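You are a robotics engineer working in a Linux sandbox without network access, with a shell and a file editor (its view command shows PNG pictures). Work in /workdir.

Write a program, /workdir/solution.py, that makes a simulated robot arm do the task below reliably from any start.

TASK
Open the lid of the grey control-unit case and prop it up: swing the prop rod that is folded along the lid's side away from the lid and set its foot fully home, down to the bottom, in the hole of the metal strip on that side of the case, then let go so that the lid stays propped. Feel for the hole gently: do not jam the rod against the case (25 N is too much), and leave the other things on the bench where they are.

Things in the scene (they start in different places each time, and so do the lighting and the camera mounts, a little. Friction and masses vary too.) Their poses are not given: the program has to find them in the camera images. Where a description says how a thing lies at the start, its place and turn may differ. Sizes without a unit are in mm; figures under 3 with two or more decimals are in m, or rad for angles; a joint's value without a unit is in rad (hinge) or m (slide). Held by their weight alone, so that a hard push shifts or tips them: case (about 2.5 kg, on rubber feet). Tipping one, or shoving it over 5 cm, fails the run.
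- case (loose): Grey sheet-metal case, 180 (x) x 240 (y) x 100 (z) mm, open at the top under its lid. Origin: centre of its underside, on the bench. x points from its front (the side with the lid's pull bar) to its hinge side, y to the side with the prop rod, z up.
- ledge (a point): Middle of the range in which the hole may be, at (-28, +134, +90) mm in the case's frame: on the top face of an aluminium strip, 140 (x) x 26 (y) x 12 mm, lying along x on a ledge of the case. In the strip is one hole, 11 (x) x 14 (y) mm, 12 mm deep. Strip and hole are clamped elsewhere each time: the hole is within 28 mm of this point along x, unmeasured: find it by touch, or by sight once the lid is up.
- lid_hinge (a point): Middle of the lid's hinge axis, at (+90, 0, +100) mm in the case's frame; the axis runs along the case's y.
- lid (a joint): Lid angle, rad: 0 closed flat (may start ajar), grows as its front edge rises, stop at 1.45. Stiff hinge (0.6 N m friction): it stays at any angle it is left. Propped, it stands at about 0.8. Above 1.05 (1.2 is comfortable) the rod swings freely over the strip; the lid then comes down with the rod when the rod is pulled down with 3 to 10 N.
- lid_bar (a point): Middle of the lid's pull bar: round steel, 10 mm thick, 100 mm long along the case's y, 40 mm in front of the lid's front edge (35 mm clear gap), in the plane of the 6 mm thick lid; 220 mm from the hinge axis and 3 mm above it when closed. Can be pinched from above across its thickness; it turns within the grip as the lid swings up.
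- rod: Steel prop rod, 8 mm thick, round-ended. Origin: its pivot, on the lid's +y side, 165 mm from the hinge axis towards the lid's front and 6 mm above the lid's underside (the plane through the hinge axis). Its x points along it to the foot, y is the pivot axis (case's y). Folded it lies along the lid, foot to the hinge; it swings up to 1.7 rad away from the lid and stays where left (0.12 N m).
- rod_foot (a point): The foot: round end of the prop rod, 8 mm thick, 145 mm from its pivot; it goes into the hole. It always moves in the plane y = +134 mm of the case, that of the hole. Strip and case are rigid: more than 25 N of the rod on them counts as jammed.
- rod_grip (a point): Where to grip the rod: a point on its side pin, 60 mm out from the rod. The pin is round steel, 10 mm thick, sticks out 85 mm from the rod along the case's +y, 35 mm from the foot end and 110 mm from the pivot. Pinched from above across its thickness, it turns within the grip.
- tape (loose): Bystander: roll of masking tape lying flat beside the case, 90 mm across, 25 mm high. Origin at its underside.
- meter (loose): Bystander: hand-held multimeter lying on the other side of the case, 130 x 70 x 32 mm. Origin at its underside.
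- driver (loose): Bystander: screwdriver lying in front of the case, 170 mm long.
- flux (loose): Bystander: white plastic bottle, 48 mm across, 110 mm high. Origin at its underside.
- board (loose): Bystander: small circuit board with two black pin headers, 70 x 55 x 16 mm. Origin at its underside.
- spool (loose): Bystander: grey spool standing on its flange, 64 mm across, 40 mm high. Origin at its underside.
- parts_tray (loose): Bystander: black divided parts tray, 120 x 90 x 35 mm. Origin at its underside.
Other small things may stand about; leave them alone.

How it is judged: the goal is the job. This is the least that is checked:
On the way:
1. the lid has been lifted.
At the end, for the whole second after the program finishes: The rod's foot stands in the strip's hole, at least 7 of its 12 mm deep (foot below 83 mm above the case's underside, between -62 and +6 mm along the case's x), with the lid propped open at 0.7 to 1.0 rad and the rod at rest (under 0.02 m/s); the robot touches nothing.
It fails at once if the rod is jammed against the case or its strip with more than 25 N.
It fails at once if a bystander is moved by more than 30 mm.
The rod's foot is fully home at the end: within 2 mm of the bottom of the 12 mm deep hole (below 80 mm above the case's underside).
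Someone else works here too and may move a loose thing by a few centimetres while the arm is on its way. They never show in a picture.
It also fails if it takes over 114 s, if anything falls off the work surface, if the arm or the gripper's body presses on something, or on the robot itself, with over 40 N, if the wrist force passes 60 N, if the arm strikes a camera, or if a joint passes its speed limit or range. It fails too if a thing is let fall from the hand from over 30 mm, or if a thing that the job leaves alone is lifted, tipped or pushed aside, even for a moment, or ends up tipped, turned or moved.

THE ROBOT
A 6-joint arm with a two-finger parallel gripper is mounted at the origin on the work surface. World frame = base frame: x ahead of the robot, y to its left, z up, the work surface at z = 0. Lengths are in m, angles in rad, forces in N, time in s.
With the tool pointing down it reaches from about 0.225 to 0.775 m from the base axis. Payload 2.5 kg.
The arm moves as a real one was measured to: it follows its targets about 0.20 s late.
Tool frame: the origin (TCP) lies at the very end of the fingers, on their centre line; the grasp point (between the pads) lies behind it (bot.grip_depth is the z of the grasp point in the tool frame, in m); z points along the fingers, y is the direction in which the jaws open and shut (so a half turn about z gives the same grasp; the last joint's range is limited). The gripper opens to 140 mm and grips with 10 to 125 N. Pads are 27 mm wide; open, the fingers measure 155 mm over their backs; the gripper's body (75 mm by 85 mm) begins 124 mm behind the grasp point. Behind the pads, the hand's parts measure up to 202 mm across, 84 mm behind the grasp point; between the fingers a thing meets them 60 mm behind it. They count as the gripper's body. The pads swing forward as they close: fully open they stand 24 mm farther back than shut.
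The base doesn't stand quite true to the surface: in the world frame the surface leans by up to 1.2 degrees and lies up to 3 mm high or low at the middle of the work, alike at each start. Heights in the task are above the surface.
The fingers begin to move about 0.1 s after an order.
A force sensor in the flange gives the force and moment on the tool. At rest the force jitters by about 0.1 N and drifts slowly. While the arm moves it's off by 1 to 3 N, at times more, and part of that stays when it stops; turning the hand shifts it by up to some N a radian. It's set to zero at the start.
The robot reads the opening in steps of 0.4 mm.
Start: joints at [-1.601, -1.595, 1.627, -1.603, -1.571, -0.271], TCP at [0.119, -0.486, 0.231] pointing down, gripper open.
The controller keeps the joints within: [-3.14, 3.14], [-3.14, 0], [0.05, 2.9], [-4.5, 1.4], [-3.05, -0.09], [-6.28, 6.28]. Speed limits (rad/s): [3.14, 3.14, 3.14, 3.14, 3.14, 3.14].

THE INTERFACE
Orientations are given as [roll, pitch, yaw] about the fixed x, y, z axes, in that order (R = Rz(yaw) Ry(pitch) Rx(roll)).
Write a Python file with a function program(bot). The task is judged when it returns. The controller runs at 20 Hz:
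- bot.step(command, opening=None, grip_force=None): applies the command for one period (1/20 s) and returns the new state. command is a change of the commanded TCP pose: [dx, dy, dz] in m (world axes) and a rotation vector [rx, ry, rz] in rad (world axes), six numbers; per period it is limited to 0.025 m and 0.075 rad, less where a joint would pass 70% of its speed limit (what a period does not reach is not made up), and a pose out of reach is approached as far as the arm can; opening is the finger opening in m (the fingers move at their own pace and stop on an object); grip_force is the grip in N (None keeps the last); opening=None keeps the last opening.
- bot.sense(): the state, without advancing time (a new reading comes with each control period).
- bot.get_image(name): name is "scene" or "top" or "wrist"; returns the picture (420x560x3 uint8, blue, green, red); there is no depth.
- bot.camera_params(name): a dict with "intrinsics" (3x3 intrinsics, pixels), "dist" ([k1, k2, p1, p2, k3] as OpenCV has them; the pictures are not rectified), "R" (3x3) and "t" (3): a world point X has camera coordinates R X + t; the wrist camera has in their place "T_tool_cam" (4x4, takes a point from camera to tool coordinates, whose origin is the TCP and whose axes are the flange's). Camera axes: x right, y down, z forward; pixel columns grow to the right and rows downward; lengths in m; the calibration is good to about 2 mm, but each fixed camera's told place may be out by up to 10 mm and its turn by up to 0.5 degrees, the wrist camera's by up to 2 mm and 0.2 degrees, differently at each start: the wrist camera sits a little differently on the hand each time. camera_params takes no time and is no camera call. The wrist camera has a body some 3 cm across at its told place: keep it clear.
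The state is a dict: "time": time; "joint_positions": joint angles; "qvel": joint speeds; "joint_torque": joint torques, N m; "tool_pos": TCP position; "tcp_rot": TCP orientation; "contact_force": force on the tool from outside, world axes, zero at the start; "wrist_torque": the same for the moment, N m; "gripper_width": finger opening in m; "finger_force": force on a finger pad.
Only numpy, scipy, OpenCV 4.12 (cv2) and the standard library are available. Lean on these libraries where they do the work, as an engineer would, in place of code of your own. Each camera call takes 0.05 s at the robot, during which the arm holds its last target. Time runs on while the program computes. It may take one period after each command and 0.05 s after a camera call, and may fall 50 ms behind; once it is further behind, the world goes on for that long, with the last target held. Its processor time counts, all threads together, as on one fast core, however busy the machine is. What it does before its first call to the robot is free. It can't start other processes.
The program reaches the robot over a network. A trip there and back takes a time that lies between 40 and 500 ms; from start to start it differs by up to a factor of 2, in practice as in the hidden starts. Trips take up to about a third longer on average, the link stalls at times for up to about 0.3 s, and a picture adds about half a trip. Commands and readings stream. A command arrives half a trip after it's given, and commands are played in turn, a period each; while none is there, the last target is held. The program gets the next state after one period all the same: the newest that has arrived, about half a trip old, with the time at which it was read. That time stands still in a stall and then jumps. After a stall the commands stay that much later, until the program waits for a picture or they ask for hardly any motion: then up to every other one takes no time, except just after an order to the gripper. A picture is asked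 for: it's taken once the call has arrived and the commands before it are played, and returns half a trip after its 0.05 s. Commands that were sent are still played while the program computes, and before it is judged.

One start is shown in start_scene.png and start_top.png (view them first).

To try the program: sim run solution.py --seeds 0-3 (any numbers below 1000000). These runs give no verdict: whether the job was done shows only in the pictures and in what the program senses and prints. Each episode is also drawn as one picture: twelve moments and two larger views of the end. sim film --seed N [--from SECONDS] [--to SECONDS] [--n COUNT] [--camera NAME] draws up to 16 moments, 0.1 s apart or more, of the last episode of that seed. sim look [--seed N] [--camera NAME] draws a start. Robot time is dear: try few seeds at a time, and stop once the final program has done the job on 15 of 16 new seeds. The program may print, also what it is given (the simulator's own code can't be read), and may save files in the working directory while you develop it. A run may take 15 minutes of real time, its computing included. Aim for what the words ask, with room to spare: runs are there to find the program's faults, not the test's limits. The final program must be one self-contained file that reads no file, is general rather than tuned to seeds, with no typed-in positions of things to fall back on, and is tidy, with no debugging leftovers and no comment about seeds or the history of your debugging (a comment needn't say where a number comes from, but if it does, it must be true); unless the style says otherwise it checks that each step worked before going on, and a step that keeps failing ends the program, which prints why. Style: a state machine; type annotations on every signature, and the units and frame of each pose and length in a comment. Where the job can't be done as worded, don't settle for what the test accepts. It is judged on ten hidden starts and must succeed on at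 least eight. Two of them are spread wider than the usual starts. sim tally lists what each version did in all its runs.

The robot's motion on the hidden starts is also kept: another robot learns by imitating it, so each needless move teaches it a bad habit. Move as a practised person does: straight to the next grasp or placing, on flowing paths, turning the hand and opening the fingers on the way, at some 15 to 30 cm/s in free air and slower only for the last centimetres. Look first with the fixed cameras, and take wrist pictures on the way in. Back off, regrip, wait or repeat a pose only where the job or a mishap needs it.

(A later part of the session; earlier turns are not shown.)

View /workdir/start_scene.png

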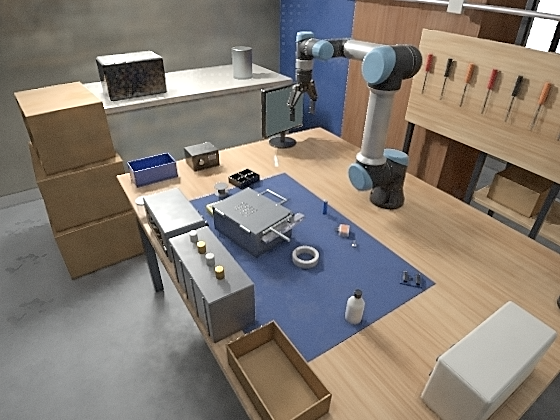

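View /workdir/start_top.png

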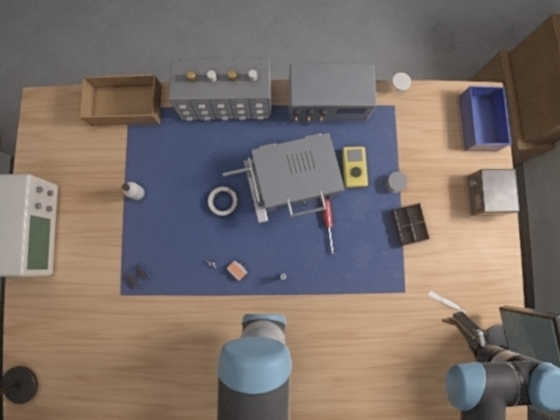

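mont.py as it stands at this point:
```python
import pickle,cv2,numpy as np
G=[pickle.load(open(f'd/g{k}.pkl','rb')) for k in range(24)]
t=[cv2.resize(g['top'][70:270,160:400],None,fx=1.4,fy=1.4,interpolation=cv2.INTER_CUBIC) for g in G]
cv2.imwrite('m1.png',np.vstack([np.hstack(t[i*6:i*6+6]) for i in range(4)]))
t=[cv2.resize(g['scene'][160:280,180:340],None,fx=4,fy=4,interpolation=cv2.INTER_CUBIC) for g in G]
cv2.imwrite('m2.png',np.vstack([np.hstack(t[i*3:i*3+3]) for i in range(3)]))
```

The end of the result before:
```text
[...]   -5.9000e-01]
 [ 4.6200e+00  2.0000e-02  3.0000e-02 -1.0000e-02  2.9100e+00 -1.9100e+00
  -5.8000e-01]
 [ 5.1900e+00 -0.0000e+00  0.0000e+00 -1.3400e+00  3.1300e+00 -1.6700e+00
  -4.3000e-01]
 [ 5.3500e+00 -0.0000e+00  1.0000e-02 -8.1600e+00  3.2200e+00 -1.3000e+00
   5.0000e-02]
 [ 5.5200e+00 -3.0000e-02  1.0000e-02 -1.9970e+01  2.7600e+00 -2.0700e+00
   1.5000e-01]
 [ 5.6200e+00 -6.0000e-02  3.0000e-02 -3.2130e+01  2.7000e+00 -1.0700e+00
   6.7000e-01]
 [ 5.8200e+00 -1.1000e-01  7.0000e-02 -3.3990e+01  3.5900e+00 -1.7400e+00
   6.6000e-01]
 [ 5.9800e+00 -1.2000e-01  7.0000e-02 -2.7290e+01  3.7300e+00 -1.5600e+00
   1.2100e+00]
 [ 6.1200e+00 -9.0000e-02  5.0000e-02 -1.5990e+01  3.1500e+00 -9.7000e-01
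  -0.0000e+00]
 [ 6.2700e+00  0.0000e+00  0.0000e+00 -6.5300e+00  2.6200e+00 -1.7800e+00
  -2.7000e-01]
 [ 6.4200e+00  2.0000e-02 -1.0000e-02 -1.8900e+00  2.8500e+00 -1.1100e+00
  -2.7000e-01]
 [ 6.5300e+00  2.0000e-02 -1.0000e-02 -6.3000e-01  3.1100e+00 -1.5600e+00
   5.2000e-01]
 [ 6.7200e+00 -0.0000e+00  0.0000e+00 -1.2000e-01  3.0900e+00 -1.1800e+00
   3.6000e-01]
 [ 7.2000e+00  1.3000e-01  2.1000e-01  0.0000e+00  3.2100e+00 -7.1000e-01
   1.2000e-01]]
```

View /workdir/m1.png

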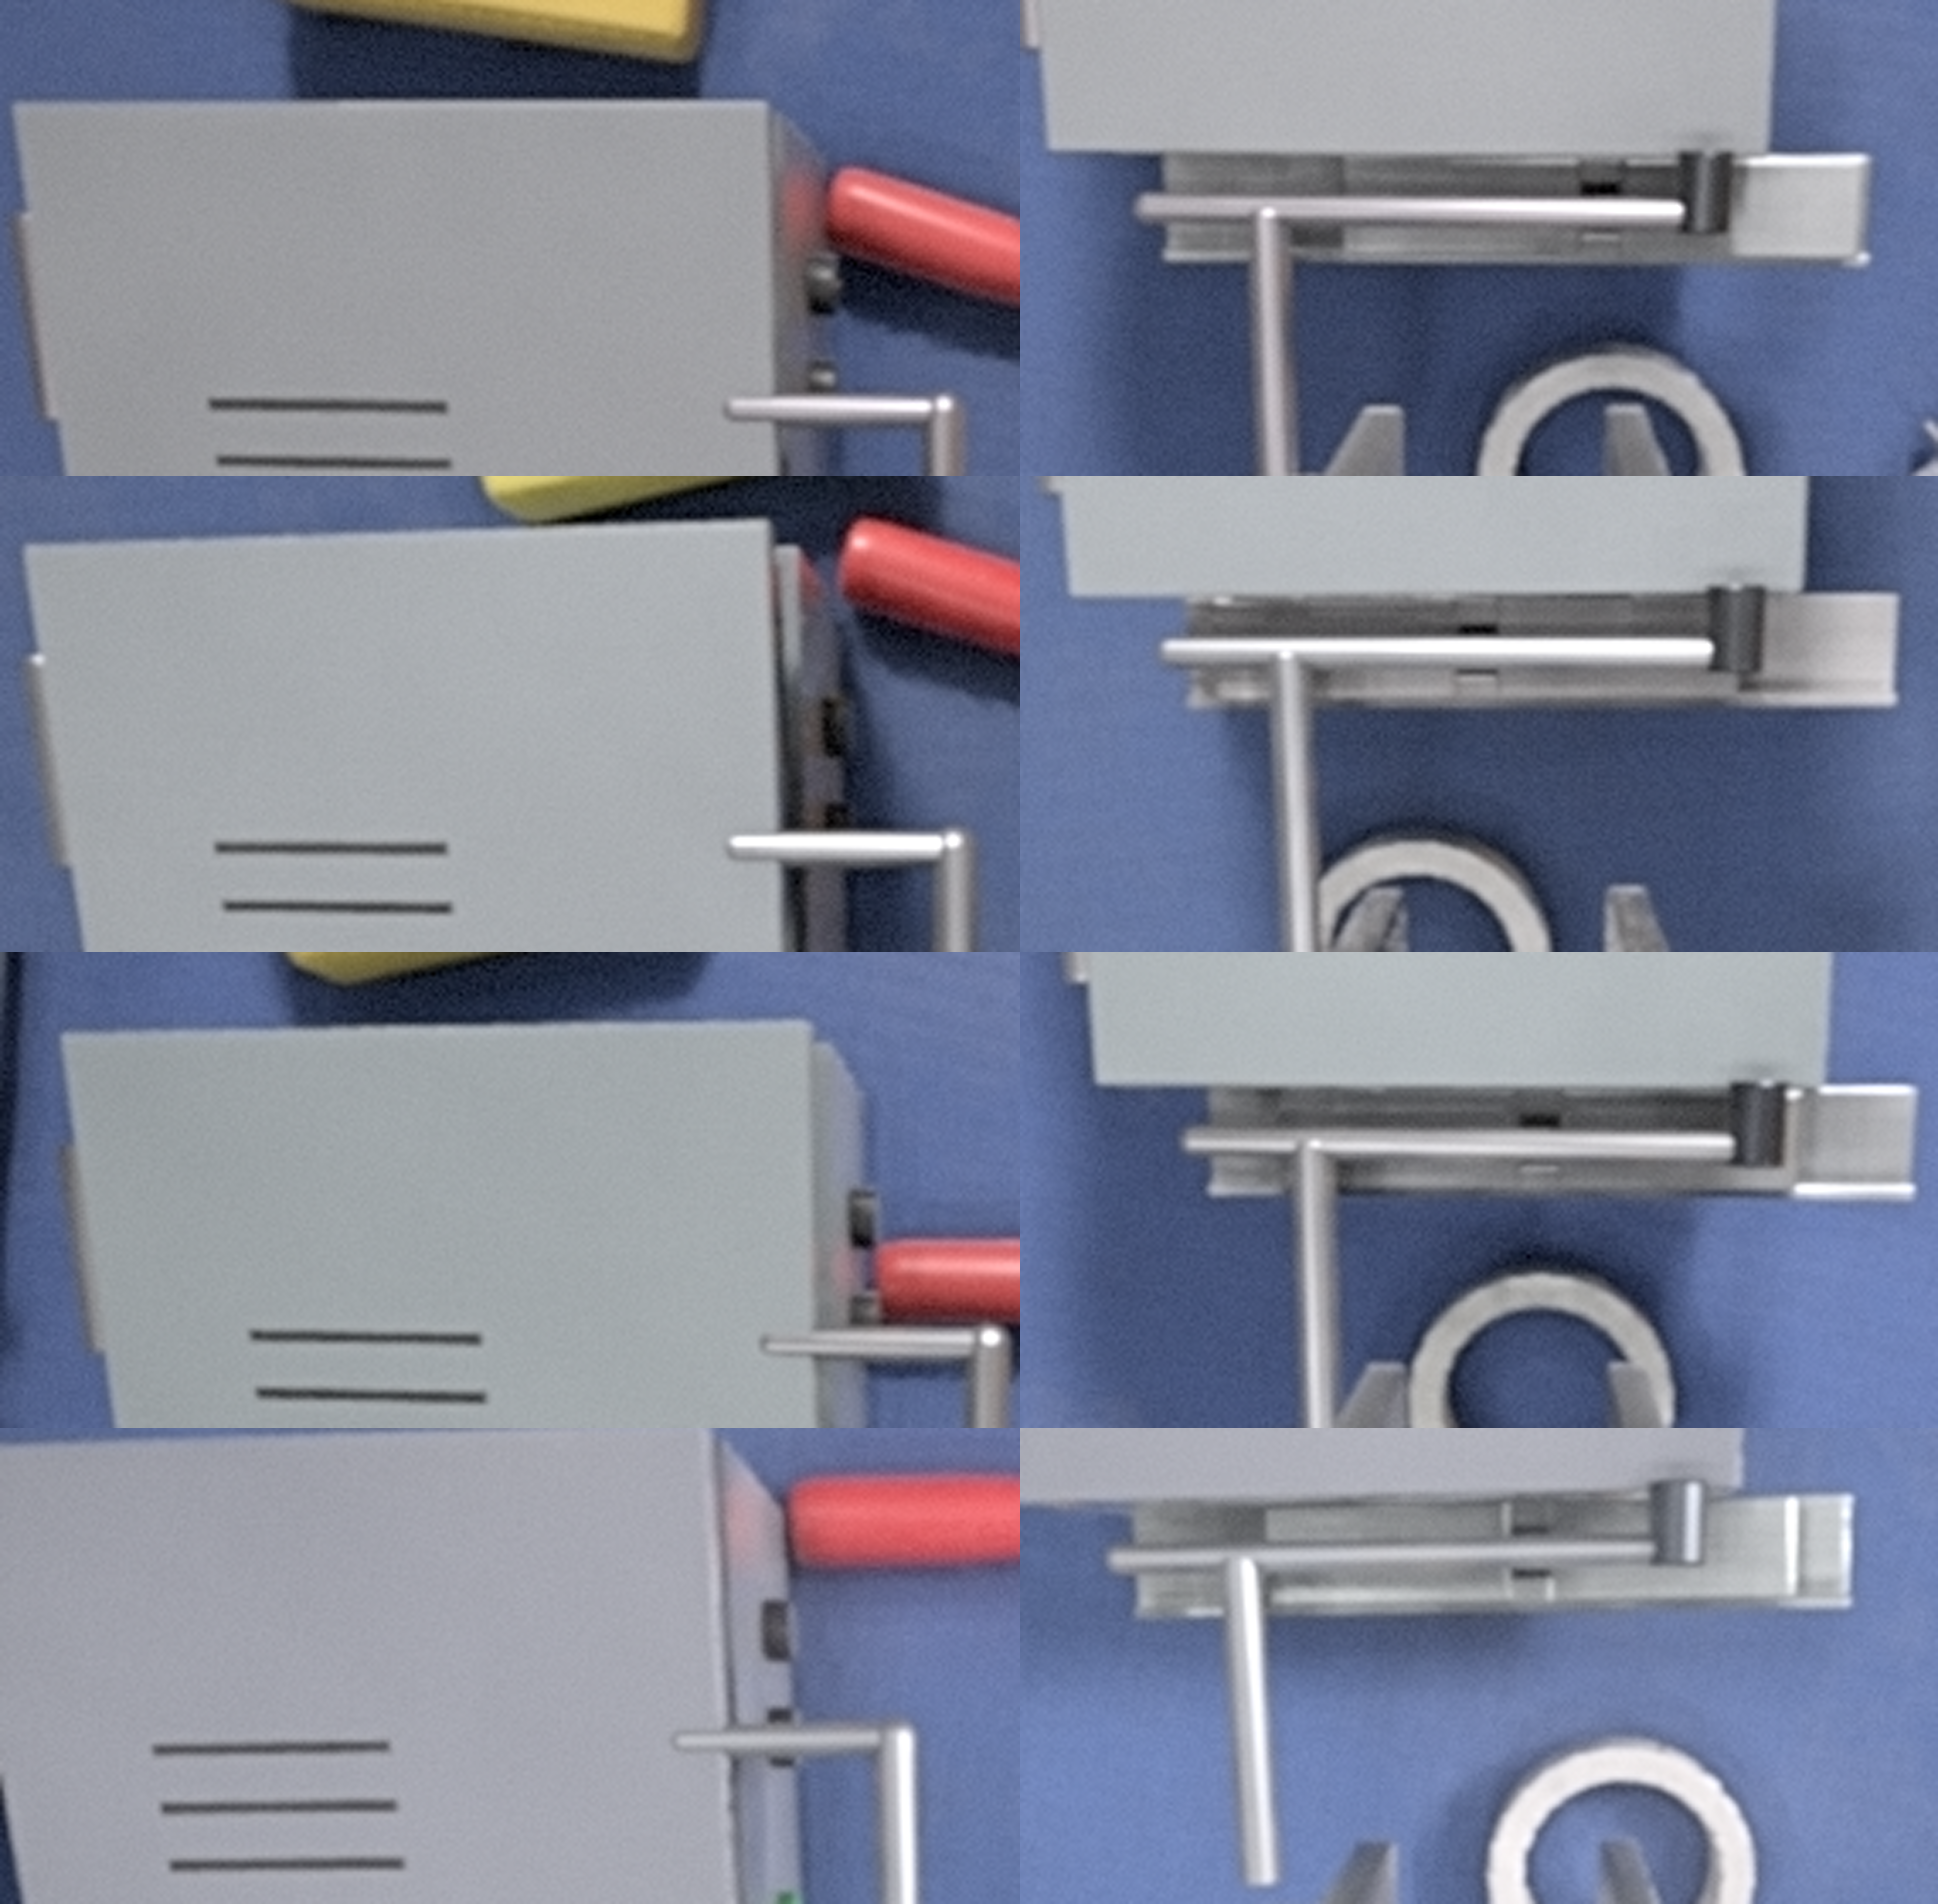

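```bash
cd /workdir; cat > vis0.py <<'E'
import numpy as np, cv2, pickle, glob
from scipy.spatial.transform import Rotation as Rot
from scipy.optimize import least_squares
np.set_printoptions(precision=4,suppress=True,linewidth=170)
class View:
    def __init__(s,img,p,st):
        s.img=img; s.K=p['intrinsics']; s.k=p['dist'][0]
        Rt=Rot.from_euler('xyz',st['tcp_rot']).as_matrix(); T=p['T_tool_cam']
        s.R=(Rt@T[:3,:3]).T; s.c=st['tool_pos']+Rt@T[:3,3]
    def proj(s,X):
        c=(X-s.c)@s.R.T; q=c[...,:2]/c[...,2:]; q=q*(1+s.k*(q**2).sum(-1,keepdims=True))
        return q*s.K[0,0]+s.K[:2,2]
def world(p,X,lid=True):
    X=np.asarray(X)/1000
    if lid: X=Rot.from_euler('y',p[6]).apply(X)+[.09,0,.1]
    return (Rot.from_rotvec([p[3],p[4],0])*Rot.from_euler('z',p[5])).apply(X)+p[:3]
ED=[((-5,-120,6),(-175,-120,6),(0,-1,0),0),((0,-115,6),(0,-95,6),(1,0,0),0),((0,-42,6),(0,42,6),(1,0,0),0),((0,95,6),(0,115,6),(1,0,0),0),((-2,120,6),(-22,120,6),(0,1,0),0),
((-220,-42,3),(-220,42,3),(1,0,0),5),((-220,-42,3),(-220,42,3),(-1,0,0),5)]
def fit(views,p,EDs):
    p0=p.copy()
    for w in (30,20,10,5,3,3):
        M=[]
        for v,ED in zip(views,EDs):
            f=cv2.GaussianBlur(v.img[...,2].astype(np.float32)-.9*v.img[...,0].astype(np.float32),(0,0),1)
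            Ps=[];Ns=[];Us=[]
            for a,b,o,r in ED:
                a,b,o=map(np.array,(a,b,o)); n=max(2,int(np.linalg.norm(b-a)/6)); P=np.linspace(a,b,n)+o*r
                u=v.proj(world(p,P)); t=u[-1]-u[0]; t/=np.linalg.norm(t); N=np.array([-t[1],t[0]])
                if (v.proj(world(p,P+o))-u)[0]@N<0:N=-N
                s=np.arange(-w,w+.01,.25); g=(u[:,None]+s[None,:,None]*N).astype(np.float32)
                d=sum(cv2.remap(f,(g-N*.7+k*t).astype(np.float32),None,cv2.INTER_CUBIC,borderMode=1)-cv2.remap(f,(g+N*.7+k*t).astype(np.float32),None,cv2.INTER_CUBIC,borderMode=1) for k in(-2,0,2))/3
                i=d.argmax(1); ok=(d.max(1)>8)&(u[:,0]>3)&(u[:,1]>3)
                Ps+=list(P[ok]);Ns+=[N]*ok.sum();Us+=list((u+s[i,None]*N)[ok])
            M.append((v,np.array(Ps),np.array(Ns),np.array(Us)))
        def res(q): return np.concatenate([((v.proj(world(q,P))-U)*N).sum(1)/(w/8) for v,P,N,U in M]+[(q-p0)/[.05,.05,.005,.012,.001,.2,.2]])
        r=least_squares(res,p,loss='cauchy' if w<15 else 'soft_l1',x_scale=.01); p=r.x
    return p,np.median(abs(r.fun))*w/8,len(r.fun)
if __name__=='__main__':
  out=[]
  for f in sorted(glob.glob('d/e*')):
    e=pickle.load(open(f,'rb')); V=[View(i,e['wp'],s) for i,s in e['w']]
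    p=np.array([*e['c'][:2],0,0,0,e['c'][2],.03])
    p,*r=fit(V[:1],p,[ED]); print(p,r)
    print(*fit(V[1:2],p,[ED]))
    E3=ED[2:5]+[((-180,60,6),(-180,115,6),(-1,0,0),0)]+ED[5:]
    p,*r=fit(V,p,[ED,ED,E3]); print(p,r,'\n')
    gx,gy=np.meshgrid(np.arange(-240,20,1/3),np.arange(-130,230,1/3)); X=np.stack([gx,gy,gx*0+6],-1).reshape(-1,3)
    im=cv2.remap(V[0].img,V[0].proj(world(p,X)).reshape(*gx.shape,2).astype(np.float32),None,cv2.INTER_CUBIC)
    im2=cv2.remap(V[2].img,V[2].proj(world(p,X+[90,0,74],False)).reshape(*gx.shape,2).astype(np.float32),None,cv2.INTER_CUBIC)
    im[720:]=im2[720:]; out.append(im)
    g=im[...,1]; m=(g<np.median(g[200:500,350:620])*.7).astype(np.uint8); n,l,st,c=cv2.connectedComponentsWithStats(m)
    for s,cc in zip(st,c):
        if 150<s[2]<210 and s[3]<20: print('  vent',cc/3+[-240,-130],s[2]/3,s[4]/s[2]/3)
  cv2.imwrite('m1.png',np.hstack(out[:2]))
E
python3 vis0.py
```

View /workdir/m1.png

```text
[ 0.5397 -0.1361  0.0002  0.0155  0.      0.1034  0.0457] [np.float64(0.16360755849707198), 82]
[ 0.5393 -0.1366  0.0007  0.0114 -0.      0.1014  0.0435] 0.21654275040706292 82
[ 0.5391 -0.1362  0.0008  0.0104 -0.      0.0999  0.0688] [np.float64(0.2666866125166306), 187] 

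  vent [-70.324  -49.6509] 59.666666666666664 2.3277467411545625
  vent [-69.6063 -35.6676] 59.333333333333336 2.088014981273408
  vent [-70.0554 -21.7452] 59.0 2.2768361581920904
  vent [-70.4348  -7.7835] 59.333333333333336 2.0786516853932584
  vent [-69.7637   6.154 ] 59.0 2.2052730696798495
  vent [-69.8382  20.0517] 59.666666666666664 2.363128491620112
[ 0.5544 -0.1083  0.0016 -0.0019 -0.     -0.1046  0.1575] [np.float64(0.15760853570698183), 81]
[ 0.5548 -0.1084  0.0006 -0.0001 -0.     -0.1035  0.1452] 0.20488292161797866 79
[ 0.5548 -0.1082  0.0007  0.0027 -0.     -0.1016  0.1436] [np.float64(0.24896320737240896), 175] 

  vent [-70.348  -49.9452] 60.0 2.187037037037037
  vent [-70.9453 -36.0465] 59.666666666666664 2.201117318435754
  vent [-69.7798 -22.0865] 59.666666666666664 2.1731843575418996
  vent [-69.8295  -8.1278] 59.0 2.073446327683616
  vent [-69.8941   5.8351] 59.0 2.1393596986817327
  vent [-70.1905  19.7653] 59.666666666666664 2.303538175046555
[ 0.6012 -0.1404 -0.0023  0.0133  0.      0.21    0.0662] [np.float64(0.13557536452263805), 82]
[ 0.6007 -0.1408 -0.0017  0.0076  0.      0.2073  0.0915] 0.21064888261256476 83
[ 0.5994 -0.1408 -0.0004  0.0003  0.      0.2024  0.1333] [np.float64(0.26585493567838697), 183] 

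  vent [-69.8056 -50.0425] 59.333333333333336 2.0711610486891385
  vent [-69.4875 -36.1003] 59.333333333333336 2.2397003745318353
  vent [-70.1554 -22.2039] 59.333333333333336 2.3333333333333335
  vent [-69.937   -8.2683] 59.0 2.1337099811676086
  vent [-69.6909   5.6633] 59.333333333333336 2.2378277153558055
  vent [-69.2886  19.6182] 59.333333333333336 2.342696629213483
[ 0.6302  0.053  -0.0012  0.0135  0.      0.2325  0.0155] [np.float64(0.20738994785044007), 84]
[ 0.6299  0.0527 -0.0006  0.009   0.      0.2314  0.0315] 0.22556058712835222 77
[ 0.6285  0.0526  0.0007 -0.0009 -0.      0.224   0.0645] [np.float64(0.26308319614300846), 170] 

  vent [-69.0297 -50.248 ] 58.0 1.89272030651341
  vent [-69.515  -36.3417] 58.666666666666664 1.9734848484848486
  vent [-69.2991 -22.3599] 58.666666666666664 2.0454545454545454
  vent [-70.016   -8.4979] 58.333333333333336 1.9828571428571429
  vent [-70.1205   5.4948] 58.666666666666664 1.990530303030303
  vent [-69.9324  19.5823] 59.666666666666664 2.303538175046555
```

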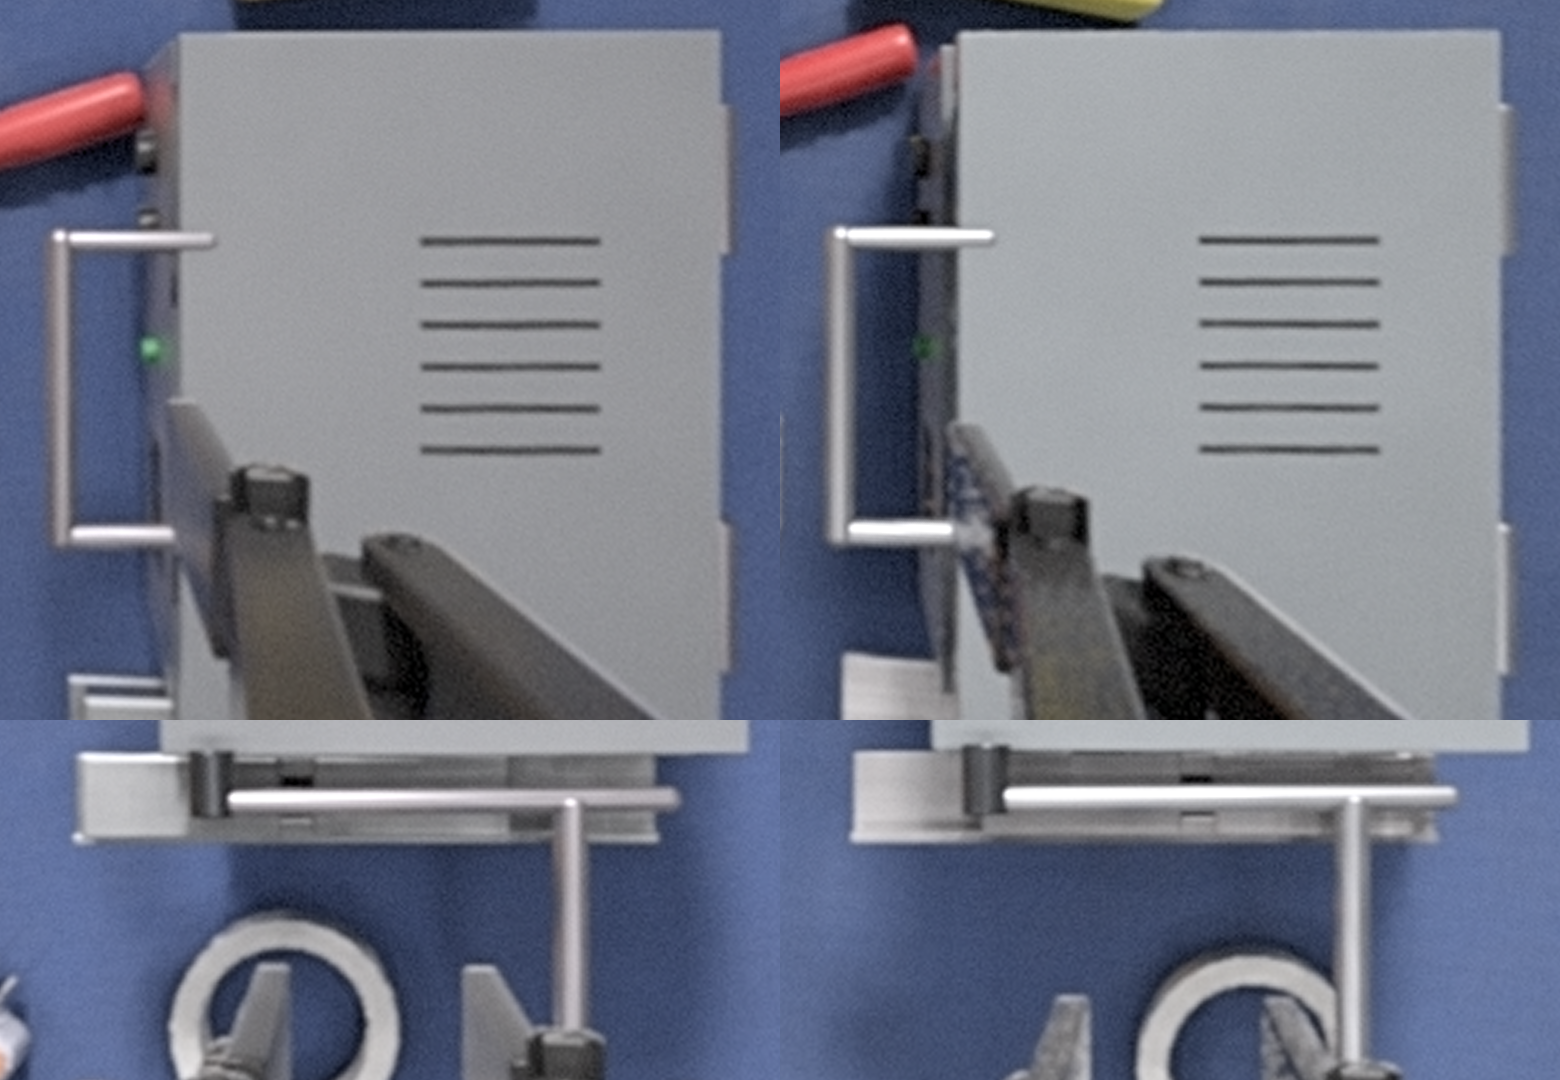

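```bash
cd /workdir; cat > solution.py <<'E'
"""Open the control-unit case's lid and prop it up on its rod.

Units are m, rad, s and N unless a comment says otherwise. Frames:
  world  the robot's base.
  case   origin under the case's centre; x to the hinge, y to the rod's side, z up.
  lid    origin in the middle of the hinge; the case's axes when the lid is shut.
  rod    origin at the rod's pivot; x to the foot, y the case's y.
  tool   origin at the TCP; z along the fingers, y the way the jaws open.
"""
from dataclasses import dataclass
from enum import Enum, auto
from typing import Any, Callable, Optional, Sequence

import cv2
import numpy as np
from scipy.interpolate import BPoly
from scipy.optimize import least_squares
from scipy.spatial.transform import Rotation

Array = np.ndarray

# The case.
HINGE = np.array([0.090, 0.0, 0.100])      # m, case frame
BAR = np.array([-0.220, 0.0, 0.003])       # m, lid frame
PIVOT = np.array([-0.165, 0.134, 0.006])   # m, lid frame
PIN = np.array([0.110, 0.060, 0.0])        # m, rod frame: where the side pin is gripped
FOOT = np.array([0.145, 0.0, 0.0])         # m, rod frame
LEDGE = np.array([-0.028, 0.134, 0.090])   # m, case frame: middle of the hole's range
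HOLE_RANGE = 0.028                         # m, either way along the case's x
HOLE_SIZE = (0.011, 0.014, 0.012)          # m, case x, y, z
HANDLE_THICKNESS = 0.010                   # m, pull bar and side pin alike
LID_OPEN = 1.2                             # rad

# The robot.
PERIOD = 0.05                              # s
OPENING = 0.040                            # m, fits the gap between bar and lid
TRAVEL_SPEED = 0.30                        # m/s
ACCELERATION = 0.6                         # m/s^2


class StepFailed(Exception):
    """A step did not work; the message says why."""


# ------------------------------------------------------------------ model of the case

class Part(Enum):
    CASE = auto()
    LID = auto()
    ROD = auto()


def turn(rotvec: Sequence[float]) -> Array:
    """Rotation matrix of a rotation vector (rad)."""
    return cv2.Rodrigues(np.array(rotvec, dtype=float))[0]


from typing import NamedTuple
class CasePose(NamedTuple):
    """The case's origin (m, world), lean and yaw (rad, world axes) and joint angles (rad)."""
    x: float
    y: float
    z: float = 0.0
    lean_x: float = 0.0
    lean_y: float = 0.0
    yaw: float = 0.0
    lid: float = 0.0
    rod: float = 0.0

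    def axes(self) -> Array:
        """Rotation from case to world axes."""
        return turn((self.lean_x, self.lean_y, 0.0)) @ turn((0.0, 0.0, self.yaw))

    def in_case(self, part: Part, points: Array) -> Array:
        """Points (m, the part's frame) in the case frame (m)."""
        if part is Part.ROD:
            points = points @ turn((0.0, self.rod, 0.0)).T + PIVOT
        if part is not Part.CASE:
            points = points @ turn((0.0, self.lid, 0.0)).T + HINGE
        return points

    def in_world(self, part: Part, points: Array) -> Array:
        """Points (m, the part's frame) in the world frame (m)."""
        return self.in_case(part, points) @ self.axes().T + self[:3]


class Edge(NamedTuple):
    """A straight outline of a part as it shows in a picture."""
    part: Part
    points: Array    # m, the part's frame: samples along the edge, or along a round bar's axis
    outward: Array   # unit vector, the part's frame: from the thing to its background
    radius: float    # m from the samples out to the outline
    dark: bool       # dark on grey; otherwise grey metal on the blue mat


def edge(part: Part, start: Sequence[float], end: Sequence[float], outward: Sequence[float],
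         radius: float = 0.0, dark: bool = False) -> list[Edge]:
    """One outline; start, end and radius in mm, the part's frame."""
    count = max(2, round(np.linalg.norm(np.subtract(end, start)) / 6))
    return [Edge(part, np.linspace(start, end, count) / 1000, np.array(outward, dtype=float),
                 radius / 1000, dark)]


def both_sides(part: Part, start: Sequence[float], end: Sequence[float], across: Sequence[float],
               radius: float, dark: bool = False) -> list[Edge]:
    """The two outlines of a bar or slot; start, end and radius in mm, the part's frame."""
    return (edge(part, start, end, across, radius, dark)
            + edge(part, start, end, np.negative(across), radius, dark))


PULL_BAR_EDGES = (both_sides(Part.LID, (-220, -42, 3), (-220, 42, 3), (1, 0, 0), 5)
                  + both_sides(Part.LID, (-211, -50, 3), (-196, -50, 3), (0, 1, 0), 4)
                  + both_sides(Part.LID, (-211, 50, 3), (-196, 50, 3), (0, 1, 0), 4))
LID_EDGES = (edge(Part.LID, (-175, -120, 6), (-5, -120, 6), (0, -1, 0))
             + edge(Part.LID, (0, -116, 6), (0, -100, 6), (1, 0, 0))
             + edge(Part.LID, (0, -40, 6), (0, 40, 6), (1, 0, 0))
             + edge(Part.LID, (0, 100, 6), (0, 116, 6), (1, 0, 0))
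             + edge(Part.LID, (-18, 120, 6), (-4, 120, 6), (0, 1, 0)))
VENT_EDGES = [side for y in range(-50, 21, 14)
              for side in both_sides(Part.LID, (-96, y, 6), (-44, y, 6), (0, 1, 0), 1.4, True)]
LEDGE_EDGES = (edge(Part.CASE, (-120, 150, 80), (60, 150, 80), (0, 1, 0))
               + edge(Part.CASE, (-125, 125, 78), (-125, 145, 78), (-1, 0, 0)))
PIN_EDGES = both_sides(Part.ROD, (110, 25, 0), (110, 80, 0), (1, 0, 1), 5)
FRONT_EDGES = edge(Part.CASE, (-90, -115, 0), (-90, 115, 0), (-1, 0, 0))

OVERVIEW_EDGES = PULL_BAR_EDGES + LID_EDGES + LEDGE_EDGES + PIN_EDGES
SHUT_EDGES = PULL_BAR_EDGES + LID_EDGES + VENT_EDGES


# ------------------------------------------------------------------ vision

# Wrist-picture pixels (column, row) that the hand covers at OPENING, with a margin.
HAND_OUTLINE = np.array([(0, 385), (160, 254), (190, 254), (190, 234), (222, 212), (248, 212),
                         (248, 352), (296, 352), (296, 212), (322, 212), (340, 250), (376, 250),
                         (560, 395), (560, 420), (0, 420)], dtype=np.int32)


class View:
    """A picture with the pose of the camera that took it."""

    def __init__(self, image: Array, params: dict[str, Any], axes: Array, centre: Array,
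                 hidden: Optional[Array] = None) -> None:
        """axes turns camera into world axes; centre in m, world; hidden is a pixel polygon."""
        self.params, self.axes, self.centre = params, axes, centre
        self.colour = cv2.GaussianBlur(image.astype(np.float32), (0, 0), 0.8)
        self.metal = self.colour[..., 2] - 0.9 * self.colour[..., 0]
        self.darkness = -self.colour.mean(axis=2)
        self.clear = np.zeros(image.shape[:2], np.float32)
        self.clear[3:-3, 3:-3] = 1.0
        if hidden is not None:
            cv2.fillPoly(self.clear, [hidden], 0.0)

    def project(self, points: Array) -> Array:
        """Pixels (column, row) of points (m, world)."""
        seen = (points - self.centre) @ self.axes
        flat = seen[..., :2] / seen[..., 2:]
        square = (flat ** 2).sum(axis=-1, keepdims=True)
        k1, k2 = self.params["dist"][:2]
        matrix = self.params["intrinsics"]
        return flat * (1 + square * (k1 + k2 * square)) * np.diag(matrix)[:2] + matrix[:2, 2]

    def outline(self, pose: CasePose, side: Edge) -> tuple[Array, Array]:
        """Points of an outline (m, world) and unit vectors out of it, across the line of sight."""
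        points = pose.in_world(side.part, side.points)
        outward = pose.in_world(side.part, side.points[0] + side.outward) - points[0]
        across = np.cross(points[-1] - points[0], points[0] - self.centre)
        across *= np.sign(across @ outward) / np.linalg.norm(across)
        return points + side.radius * across, across


def sample(image: Array, pixels: Array) -> Array:
    """An image's values at a two-dimensional array of pixels (column, row)."""
    return cv2.remap(image, pixels.astype(np.float32), None, cv2.INTER_LINEAR,
                     borderMode=cv2.BORDER_REPLICATE)


def search(view: View, edges: list[Edge], guess: CasePose, reach: float, cell: float,
           turns: Array) -> tuple[CasePose, float]:
    """Slide and turn the outlines over a plan view; return the best pose and its score (0 to 1).

    reach and cell are the half-width and step of the search (m, world x and y);
    turns are the changes of yaw to try (rad).
    """
    half, span = round(0.25 / cell), round(reach / cell)
    ticks = cell * np.arange(-half - span, half + span + 1)
    level = guess.z + HINGE[2]   # m, world z of the plan view
    grid = np.dstack([*np.meshgrid(guess.x + ticks, guess.y + ticks),
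                      np.full((ticks.size, ticks.size), level)])
    pixels = view.project(grid)
    colour = sample(view.colour, pixels)
    saturation = np.ptp(colour, axis=2) / (colour.max(axis=2) + 1)
    grey = cv2.GaussianBlur(np.clip((0.36 - saturation) / 0.2, 0, 1), (0, 0), 0.6)
    clear = sample(view.clear, pixels)
    slope = np.dstack([-cv2.Sobel(grey, -1, *order) * clear / 4 for order in ((1, 0), (0, 1))])
    best, best_score = guess, 0.0
    for change in turns:
        pose = guess._replace(yaw=guess.yaw + change)
        template = np.zeros((2 * half + 1, 2 * half + 1, 2), np.float32)
        count = 0
        for side in (side for side in edges if not side.dark):
            points, across = view.outline(pose, side)
            rays = points - view.centre
            plan = view.centre + rays * (level - view.centre[2]) / rays[:, 2:]
            cells = np.clip(np.rint((plan[:, :2] - guess[:2]) / cell).astype(int), -half, half)
            np.add.at(template, (cells[:, 1] + half, cells[:, 0] + half),
                      across[:2] / np.linalg.norm(across[:2]))
            count += len(cells)
        scores = cv2.matchTemplate(slope, template / count, cv2.TM_CCORR)
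        _, score, _, (column, row) = cv2.minMaxLoc(scores)
        if score > best_score:
            best_score = score
            best = pose._replace(x=guess.x + cell * (column - span), y=guess.y + cell * (row - span))
    return best, best_score


def refine(view: View, edges: list[Edge], start: CasePose, doubt: CasePose) -> tuple[CasePose, float]:
    """Fit the outlines to the picture's edges; return the pose and the share of them that match.

    doubt holds the standard deviation of each of the start pose's figures.
    """
    pose = start
    for window in (9.0, 5.0, 2.5):   # pixels searched on either side of an outline
        steps = np.arange(-window, window + 0.01, 0.125)
        found: dict[Part, list[Array]] = {}
        in_sight = 0
        for side in edges:
            points, across = view.outline(pose, side)
            pixels = view.project(points)
            along = (pixels[-1] - pixels[0]) / np.linalg.norm(pixels[-1] - pixels[0])
            normal = np.array([-along[1], along[0]])
            normal *= np.sign((view.project(points[0] + 0.001 * across) - pixels[0]) @ normal)
            lines = pixels[:, None] + steps[:, None] * normal
            image = view.darkness if side.dark else view.metal
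            drop = np.mean([sample(image, lines + shift * along - 0.5 * normal)
                            - sample(image, lines + shift * along + 0.5 * normal)
                            for shift in (-2, 0, 2)], axis=0)
            weight = np.maximum(drop - 0.6 * drop.max(axis=1, keepdims=True), 1e-9)
            weight *= np.abs(steps - steps[drop.argmax(axis=1), None]) < 2
            offset = weight @ steps / weight.sum(axis=1)
            visible = sample(view.clear, pixels[None])[0] > 0.99
            in_sight += visible.sum()
            aim = view.project(points - side.radius * across) @ normal + offset
            rows = np.column_stack([side.points, np.tile(normal, (len(aim), 1)), aim])
            found.setdefault(side.part, []).append(rows[visible & (drop.max(axis=1) > 4)])
        matches = {part: np.vstack(rows) for part, rows in found.items()}
        noise = window / 8   # pixels

        def misfit(figures: Array) -> Array:
            trial = CasePose(*figures)
            gaps = np.concatenate([(view.project(trial.in_world(part, rows[:, :3])) * rows[:, 3:5]).sum(axis=1)
                    - rows[:, 5] for part, rows in matches.items()]) / noise
            return np.concatenate([np.sign(gaps) * np.sqrt(np.log1p(gaps ** 2)), (figures - start) / doubt])

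        result = least_squares(misfit, pose, x_scale=0.01, ftol=1e-4, max_nfev=15)
        pose = CasePose(*result.x)
    return pose, float(np.sum(np.abs(result.fun[:-len(pose)]) < 1.55) / max(in_sight, 1))


# ------------------------------------------------------------------ motion

def curve(*controls: Array) -> Array:
    """Points along the Bezier curve with the given control points (m, world)."""
    return BPoly(np.array(controls)[:, None], [0, 1])(np.linspace(0, 1, 80))


def timed(path: Array, speed: float) -> tuple[Array, Array]:
    """One point of a path (m, world) per period, easing in and out, and the share covered by each."""
    length = np.r_[0, np.cumsum(np.linalg.norm(np.diff(path, axis=0), axis=1))]
    total = max(length[-1], 1e-4)
    speed = min(speed, np.sqrt(total * ACCELERATION))
    ramp = speed / ACCELERATION
    duration = total / speed + ramp
    count = int(np.ceil(duration / PERIOD))
    times = (np.arange(count) + 0.5) * duration / count
    pace = 1 - np.cos(np.pi * np.minimum(np.minimum(times, duration - times) / ramp, 1))
    share = np.cumsum(pace) / pace.sum()
    return np.column_stack([np.interp(share * total, length, axis) for axis in path.T]), share


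class Arm:
    """Moves the grasp point, which lies between the pads, and reads the sensors."""

    def __init__(self, bot: Any) -> None:
        self.bot = bot
        self.state = bot.sense()
        self.attitude = Rotation.from_euler("xyz", self.state["tcp_rot"])   # commanded, tool to world
        self.grasp = np.array([0.0, 0.0, bot.grip_depth])                   # m, tool frame
        self.target = self.position()                                       # commanded, m, world
        self.bias = np.zeros(3)                                             # N, world axes
        self.forces = [self.state["contact_force"]]                         # N, world axes

    def position(self) -> Array:
        """The measured grasp point (m, world)."""
        return self.state["tool_pos"] + Rotation.from_euler("xyz", self.state["tcp_rot"]).apply(self.grasp)

    def force(self) -> Array:
        """The smoothed force on the tool since the last tare (N, world axes)."""
        return np.mean(self.forces[-3:], axis=0) - self.bias

    def tare(self) -> None:
        self.bias = np.mean(self.forces[-4:], axis=0)

    def step(self, target: Array, attitude: Optional[Rotation] = None,
             opening: Optional[float] = None, grip: Optional[float] = None) -> None:
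        """Command a grasp point (m, world) for one period; opening in m, grip in N."""
        attitude = self.attitude if attitude is None else attitude
        shift = target - attitude.apply(self.grasp) - self.target + self.attitude.apply(self.grasp)
        twist = (attitude * self.attitude.inv()).as_rotvec()
        self.state = self.bot.step(np.r_[shift, twist], opening, grip)
        self.target, self.attitude = target, attitude
        self.forces.append(self.state["contact_force"])

    def follow(self, path: Array, speed: float, attitude: Optional[Rotation] = None,
               opening: Optional[float] = None, limit: float = 25.0) -> None:
        """Run along a path (m, world) at speed (m/s), stopping at a force over limit (N)."""
        first = self.attitude
        twist = np.zeros(3) if attitude is None else (attitude * first.inv()).as_rotvec()
        for point, share in zip(*timed(path, speed)):
            self.step(point, Rotation.from_rotvec(share * twist) * first, opening)
            if np.linalg.norm(self.force()) > limit:
                raise StepFailed(f"the hand met {np.linalg.norm(self.force()):.0f} N")

    def settle(self, within: float) -> None:
        """Wait until the arm is within a distance (m) of its target."""
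        for _ in range(40):
            if np.linalg.norm(self.position() - self.target) < within:
                return
            self.step(self.target)
        raise StepFailed("the arm does not reach its target")

    def pinch(self, grip: float) -> None:
        """Shut the fingers with grip (N) and check that they hold a bar."""
        for _ in range(50):
            self.step(self.target, opening=0.0, grip=grip)
            if self.state["gripper_width"] > 2 * HANDLE_THICKNESS:
                self.tare()
            elif self.state["finger_force"] > 0.5 * grip:
                break
        self.check_hold()

    def check_hold(self) -> None:
        if abs(self.state["gripper_width"] - HANDLE_THICKNESS) > 0.004:
            raise StepFailed(f"the fingers stand at {1000 * self.state['gripper_width']:.0f} mm")

    def release(self) -> None:
        """Open the fingers and wait until they have let go."""
        for _ in range(50):
            self.step(self.target, opening=OPENING)
            if self.state["gripper_width"] > HANDLE_THICKNESS + 0.003:
                return
        raise StepFailed("the fingers do not open")

    def wrist_view(self) -> View:
        self.settle(0.004)
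        image = self.bot.get_image("wrist")
        self.state = self.bot.sense()
        params = self.bot.camera_params("wrist")
        mount = params["T_tool_cam"]
        tool = Rotation.from_euler("xyz", self.state["tcp_rot"]).as_matrix()
        return View(image, params, tool @ mount[:3, :3], self.state["tool_pos"] + tool @ mount[:3, 3], HAND_OUTLINE)


def hand_attitude(pose: CasePose) -> Rotation:
    return Rotation.from_euler("xyz", [np.pi, 0.0, pose.yaw - np.pi / 2])

UP = np.array([0, 0, 1.0])
def overview(view):
    pose, score = search(view, OVERVIEW_EDGES, CasePose(0.5, 0.0, lid=0.08), 0.33, 0.006, np.radians(np.arange(-48, 49, 4)))
    return pose, score
def shut_fit(view, pose):
    pose, score = search(view, SHUT_EDGES, pose, 0.075, 0.004, np.radians(np.arange(-12, 13, 3)))
    return *refine(view, SHUT_EDGES, pose, CasePose(.05, .05, .005, .012, .012, .2, .2, 1e-3)), score

def program(bot: Any) -> None:
    cv2.setNumThreads(1)
    arm = Arm(bot)
    params = bot.camera_params("top")
    view = View(bot.get_image("top"), params, params["R"].T, -params["R"].T @ params["t"])
    pose, score = overview(view); print(np.round(pose, 4), score)
    goal = pose.in_world(Part.LID, BAR) + 0.09 * UP
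    arm.follow(curve(arm.target, goal + 0.05 * UP, goal), TRAVEL_SPEED, hand_attitude(pose), OPENING)
    pose, *q = shut_fit(arm.wrist_view(), pose); print(np.round(pose, 4), q)
    goal = pose.in_world(Part.LID, BAR)
    arm.follow(curve(arm.target, goal + 0.07 * UP, goal + 0.05 * UP, goal), 0.15, hand_attitude(pose))
    arm.pinch(25)
    arm.follow(np.array([pose._replace(lid=a).in_world(Part.LID, BAR) for a in np.linspace(pose.lid, LID_OPEN, 60)]), 0.15)
    pose = pose._replace(lid=LID_OPEN)
    arm.release()
    goal = pose.in_world(Part.CASE, np.array([0.03, 0.194, 0.22]))
    a = arm.target; b = goal.copy(); b[2] = a[2]
    arm.follow(curve(a, a + 0.07 * UP, b + 0.07 * UP, b + .03*UP, goal), TRAVEL_SPEED)
    arm.wrist_view()
E
cat > dev.py <<'E'
import numpy as np, pickle, traceback, os
S={'__name__':'builtins'}
exec(compile(open('/workdir/solution.py').read(),'solution.py','exec'),S)
class Spy:
    def __init__(s,b): s.b=b; s.log=[]; s.pics=[]; s.grip_depth=b.grip_depth; s.c=b.sense()['tool_pos'].copy(); s.notes=[]
    def sense(s): return s.b.sense()
    def camera_params(s,n): return s.b.camera_params(n)
    def step(s,c,o=None,g=None):
        st=s.b.step(c,o,g); s.c=s.c+c[:3]; s.log.append((s.c,o,st)); return st
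    def get_image(s,n):
        i=s.b.get_image(n); s.pics.append((n,i,s.b.camera_params(n),s.b.sense())); return i
if os.path.exists('/workdir/patch.py'): exec(open('/workdir/patch.py').read(),S)
def program(bot):
    s=Spy(bot); S['SPY']=s
    try: S['program'](s)
    except Exception: print(traceback.format_exc())
    key=int(abs(bot.camera_params('top')['t'][0])*1e6)%100000
    print('key',key)
    pickle.dump(dict(log=s.log,pics=s.pics,notes=s.notes),open(f'/workdir/d/r{key}.pkl','wb'))
E
cat > t1.py <<'E'
from solution import *
import pickle,glob,time
np.set_printoptions(precision=4,suppress=True,linewidth=170); cv2.setNumThreads(1)
def tv(i,p): return View(i,p,p['R'].T,-p['R'].T@p['t'])
def wv(i,p,s):
    m=p['T_tool_cam'];t=Rotation.from_euler('xyz',s['tcp_rot']).as_matrix(); return View(i,p,t@m[:3,:3],s['tool_pos']+t@m[:3,3],HAND_OUTLINE)
if __name__=='__main__':
  for k in range(24):
    g=pickle.load(open(f'd/g{k}.pkl','rb')); t=time.time(); p,s=overview(tv(g['top'],g['top_p'])); print(k,np.array(p),round(s,2),round(time.time()-t,2))
  for f in sorted(glob.glob('d/e*')):
    e=pickle.load(open(f,'rb')); p,s=overview(tv(e['top'],e['top_p'])); print('occl',overview(tv(e['top2'],e['top_p'])))
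    for i,s in e['w'][:2]:
        t=time.time(); q,*r=shut_fit(wv(i,e['wp'],s),p); print(np.array(q),np.array(r),q.in_world(Part.LID,BAR),round(time.time()-t,2))
E
python3 t1.py
```

```text
0 [ 0.566  -0.102   0.      0.      0.     -0.0698  0.08    0.    ] 0.42 0.11
1 [0.62   0.066  0.     0.     0.     0.2793 0.08   0.    ] 0.51 0.1
2 [ 0.614  -0.138   0.      0.      0.      0.2094  0.08    0.    ] 0.42 0.1
3 [ 0.542  -0.138   0.      0.      0.      0.1396  0.08    0.    ] 0.44 0.1
4 [ 0.596 -0.036  0.     0.     0.     0.     0.08   0.   ] 0.51 0.1
5 [ 0.572  -0.228   0.      0.      0.      0.0698  0.08    0.    ] 0.31 0.1
6 [ 0.53   -0.078   0.      0.      0.      0.1396  0.08    0.    ] 0.49 0.1
7 [ 0.572 -0.12   0.     0.     0.     0.     0.08   0.   ] 0.47 0.1
8 [ 0.566  -0.012   0.      0.      0.      0.2094  0.08    0.    ] 0.49 0.1
9 [ 0.596  -0.114   0.      0.      0.      0.0698  0.08    0.    ] 0.38 0.1
10 [ 0.506  -0.198   0.      0.      0.     -0.0698  0.08    0.    ] 0.4 0.1
11 [ 0.554   0.006   0.      0.      0.     -0.0698  0.08    0.    ] 0.53 0.1
12 [ 0.614  -0.024   0.      0.      0.     -0.0698  0.08    0.    ] 0.56 0.1
13 [ 0.608 -0.108  0.     0.     0.     0.     0.08   0.   ] 0.35 0.1
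14 [ 0.554  -0.012   0.      0.      0.     -0.0698  0.08    0.    ] 0.43 0.1
15 [ 0.584  -0.054   0.      0.      0.     -0.0698  0.08    0.    ] 0.4 0.1
16 [ 0.602 -0.138  0.     0.     0.     0.     0.08   0.   ] 0.36 0.1
17 [ 0.59   -0.102   0.      0.      0.     -0.0698  0.08    0.    ] 0.54 0.1
18 [ 0.512  -0.168   0.      0.      0.      0.0698  0.08    0.    ] 0.41 0.1
19 [ 0.602  -0.012   0.      0.      0.     -0.0698  0.08    0.    ] 0.56 0.1
20 [ 0.554  -0.192   0.      0.      0.     -0.0698  0.08    0.    ] 0.32 0.1
21 [ 0.578  -0.168   0.      0.      0.      0.0698  0.08    0.    ] 0.45 0.1
22 [ 0.608  -0.15    0.      0.      0.      0.1396  0.08    0.    ] 0.41 0.1
23 [ 0.596  -0.018   0.      0.      0.      0.1396  0.08    0.    ] 0.51 0.1
occl (CasePose(x=0.542, y=-0.15, z=0.0, lean_x=0.0, lean_y=0.0, yaw=np.float64(0.13962634015954636), lid=0.08, rod=0.0), 0.2523805499076843)
[ 0.5392 -0.1367  0.0008  0.004  -0.0001  0.0977  0.0682  0.    ] [0.9948 0.7437] [ 0.4105 -0.1498  0.1187] 0.07
[ 0.5392 -0.1369  0.0006  0.0033 -0.      0.0968  0.0664  0.    ] [1.     0.7557] [ 0.4105 -0.1497  0.1181] 0.07
occl (CasePose(x=0.5660000000000001, y=-0.114, z=0.0, lean_x=0.0, lean_y=0.0, yaw=np.float64(-0.06981317007977318), lid=0.08, rod=0.0), 0.31760817766189575)
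[ 0.5552 -0.1082  0.0006  0.0034 -0.0005 -0.1     0.1362  0.    ] [1.   0.67] [ 0.4282 -0.096   0.1334] 0.07
[ 0.5551 -0.1083  0.0002  0.0034 -0.0003 -0.1009  0.1357  0.    ] [0.9738 0.6726] [ 0.4282 -0.0959  0.1329] 0.07
occl (CasePose(x=0.38, y=0.276, z=0.0, lean_x=0.0, lean_y=0.0, yaw=np.float64(0.0), lid=0.08, rod=0.0), 0.2934311330318451)
[ 0.5996 -0.1409 -0.0004 -0.      0.0004  0.2026  0.1211  0.    ] [0.9895 0.7276] [ 0.4743 -0.1666  0.1292] 0.07
[ 0.5996 -0.1409 -0.0006  0.0008  0.0006  0.2032  0.1211  0.    ] [0.989  0.6908] [ 0.4743 -0.1669  0.129 ] 0.07
occl (CasePose(x=0.62, y=0.06, z=0.0, lean_x=0.0, lean_y=0.0, yaw=np.float64(0.20943951023931956), lid=0.08, rod=0.0), 0.37541359663009644)
[0.6288 0.0528 0.0003 0.0026 0.0003 0.2244 0.0555 0.    ] [1.     0.6899] [0.5026 0.0237 0.1155] 0.07
[0.629  0.0525 0.0002 0.0012 0.0001 0.2255 0.0538 0.    ] [0.9891 0.6449] [0.5028 0.0234 0.115 ] 0.07
```

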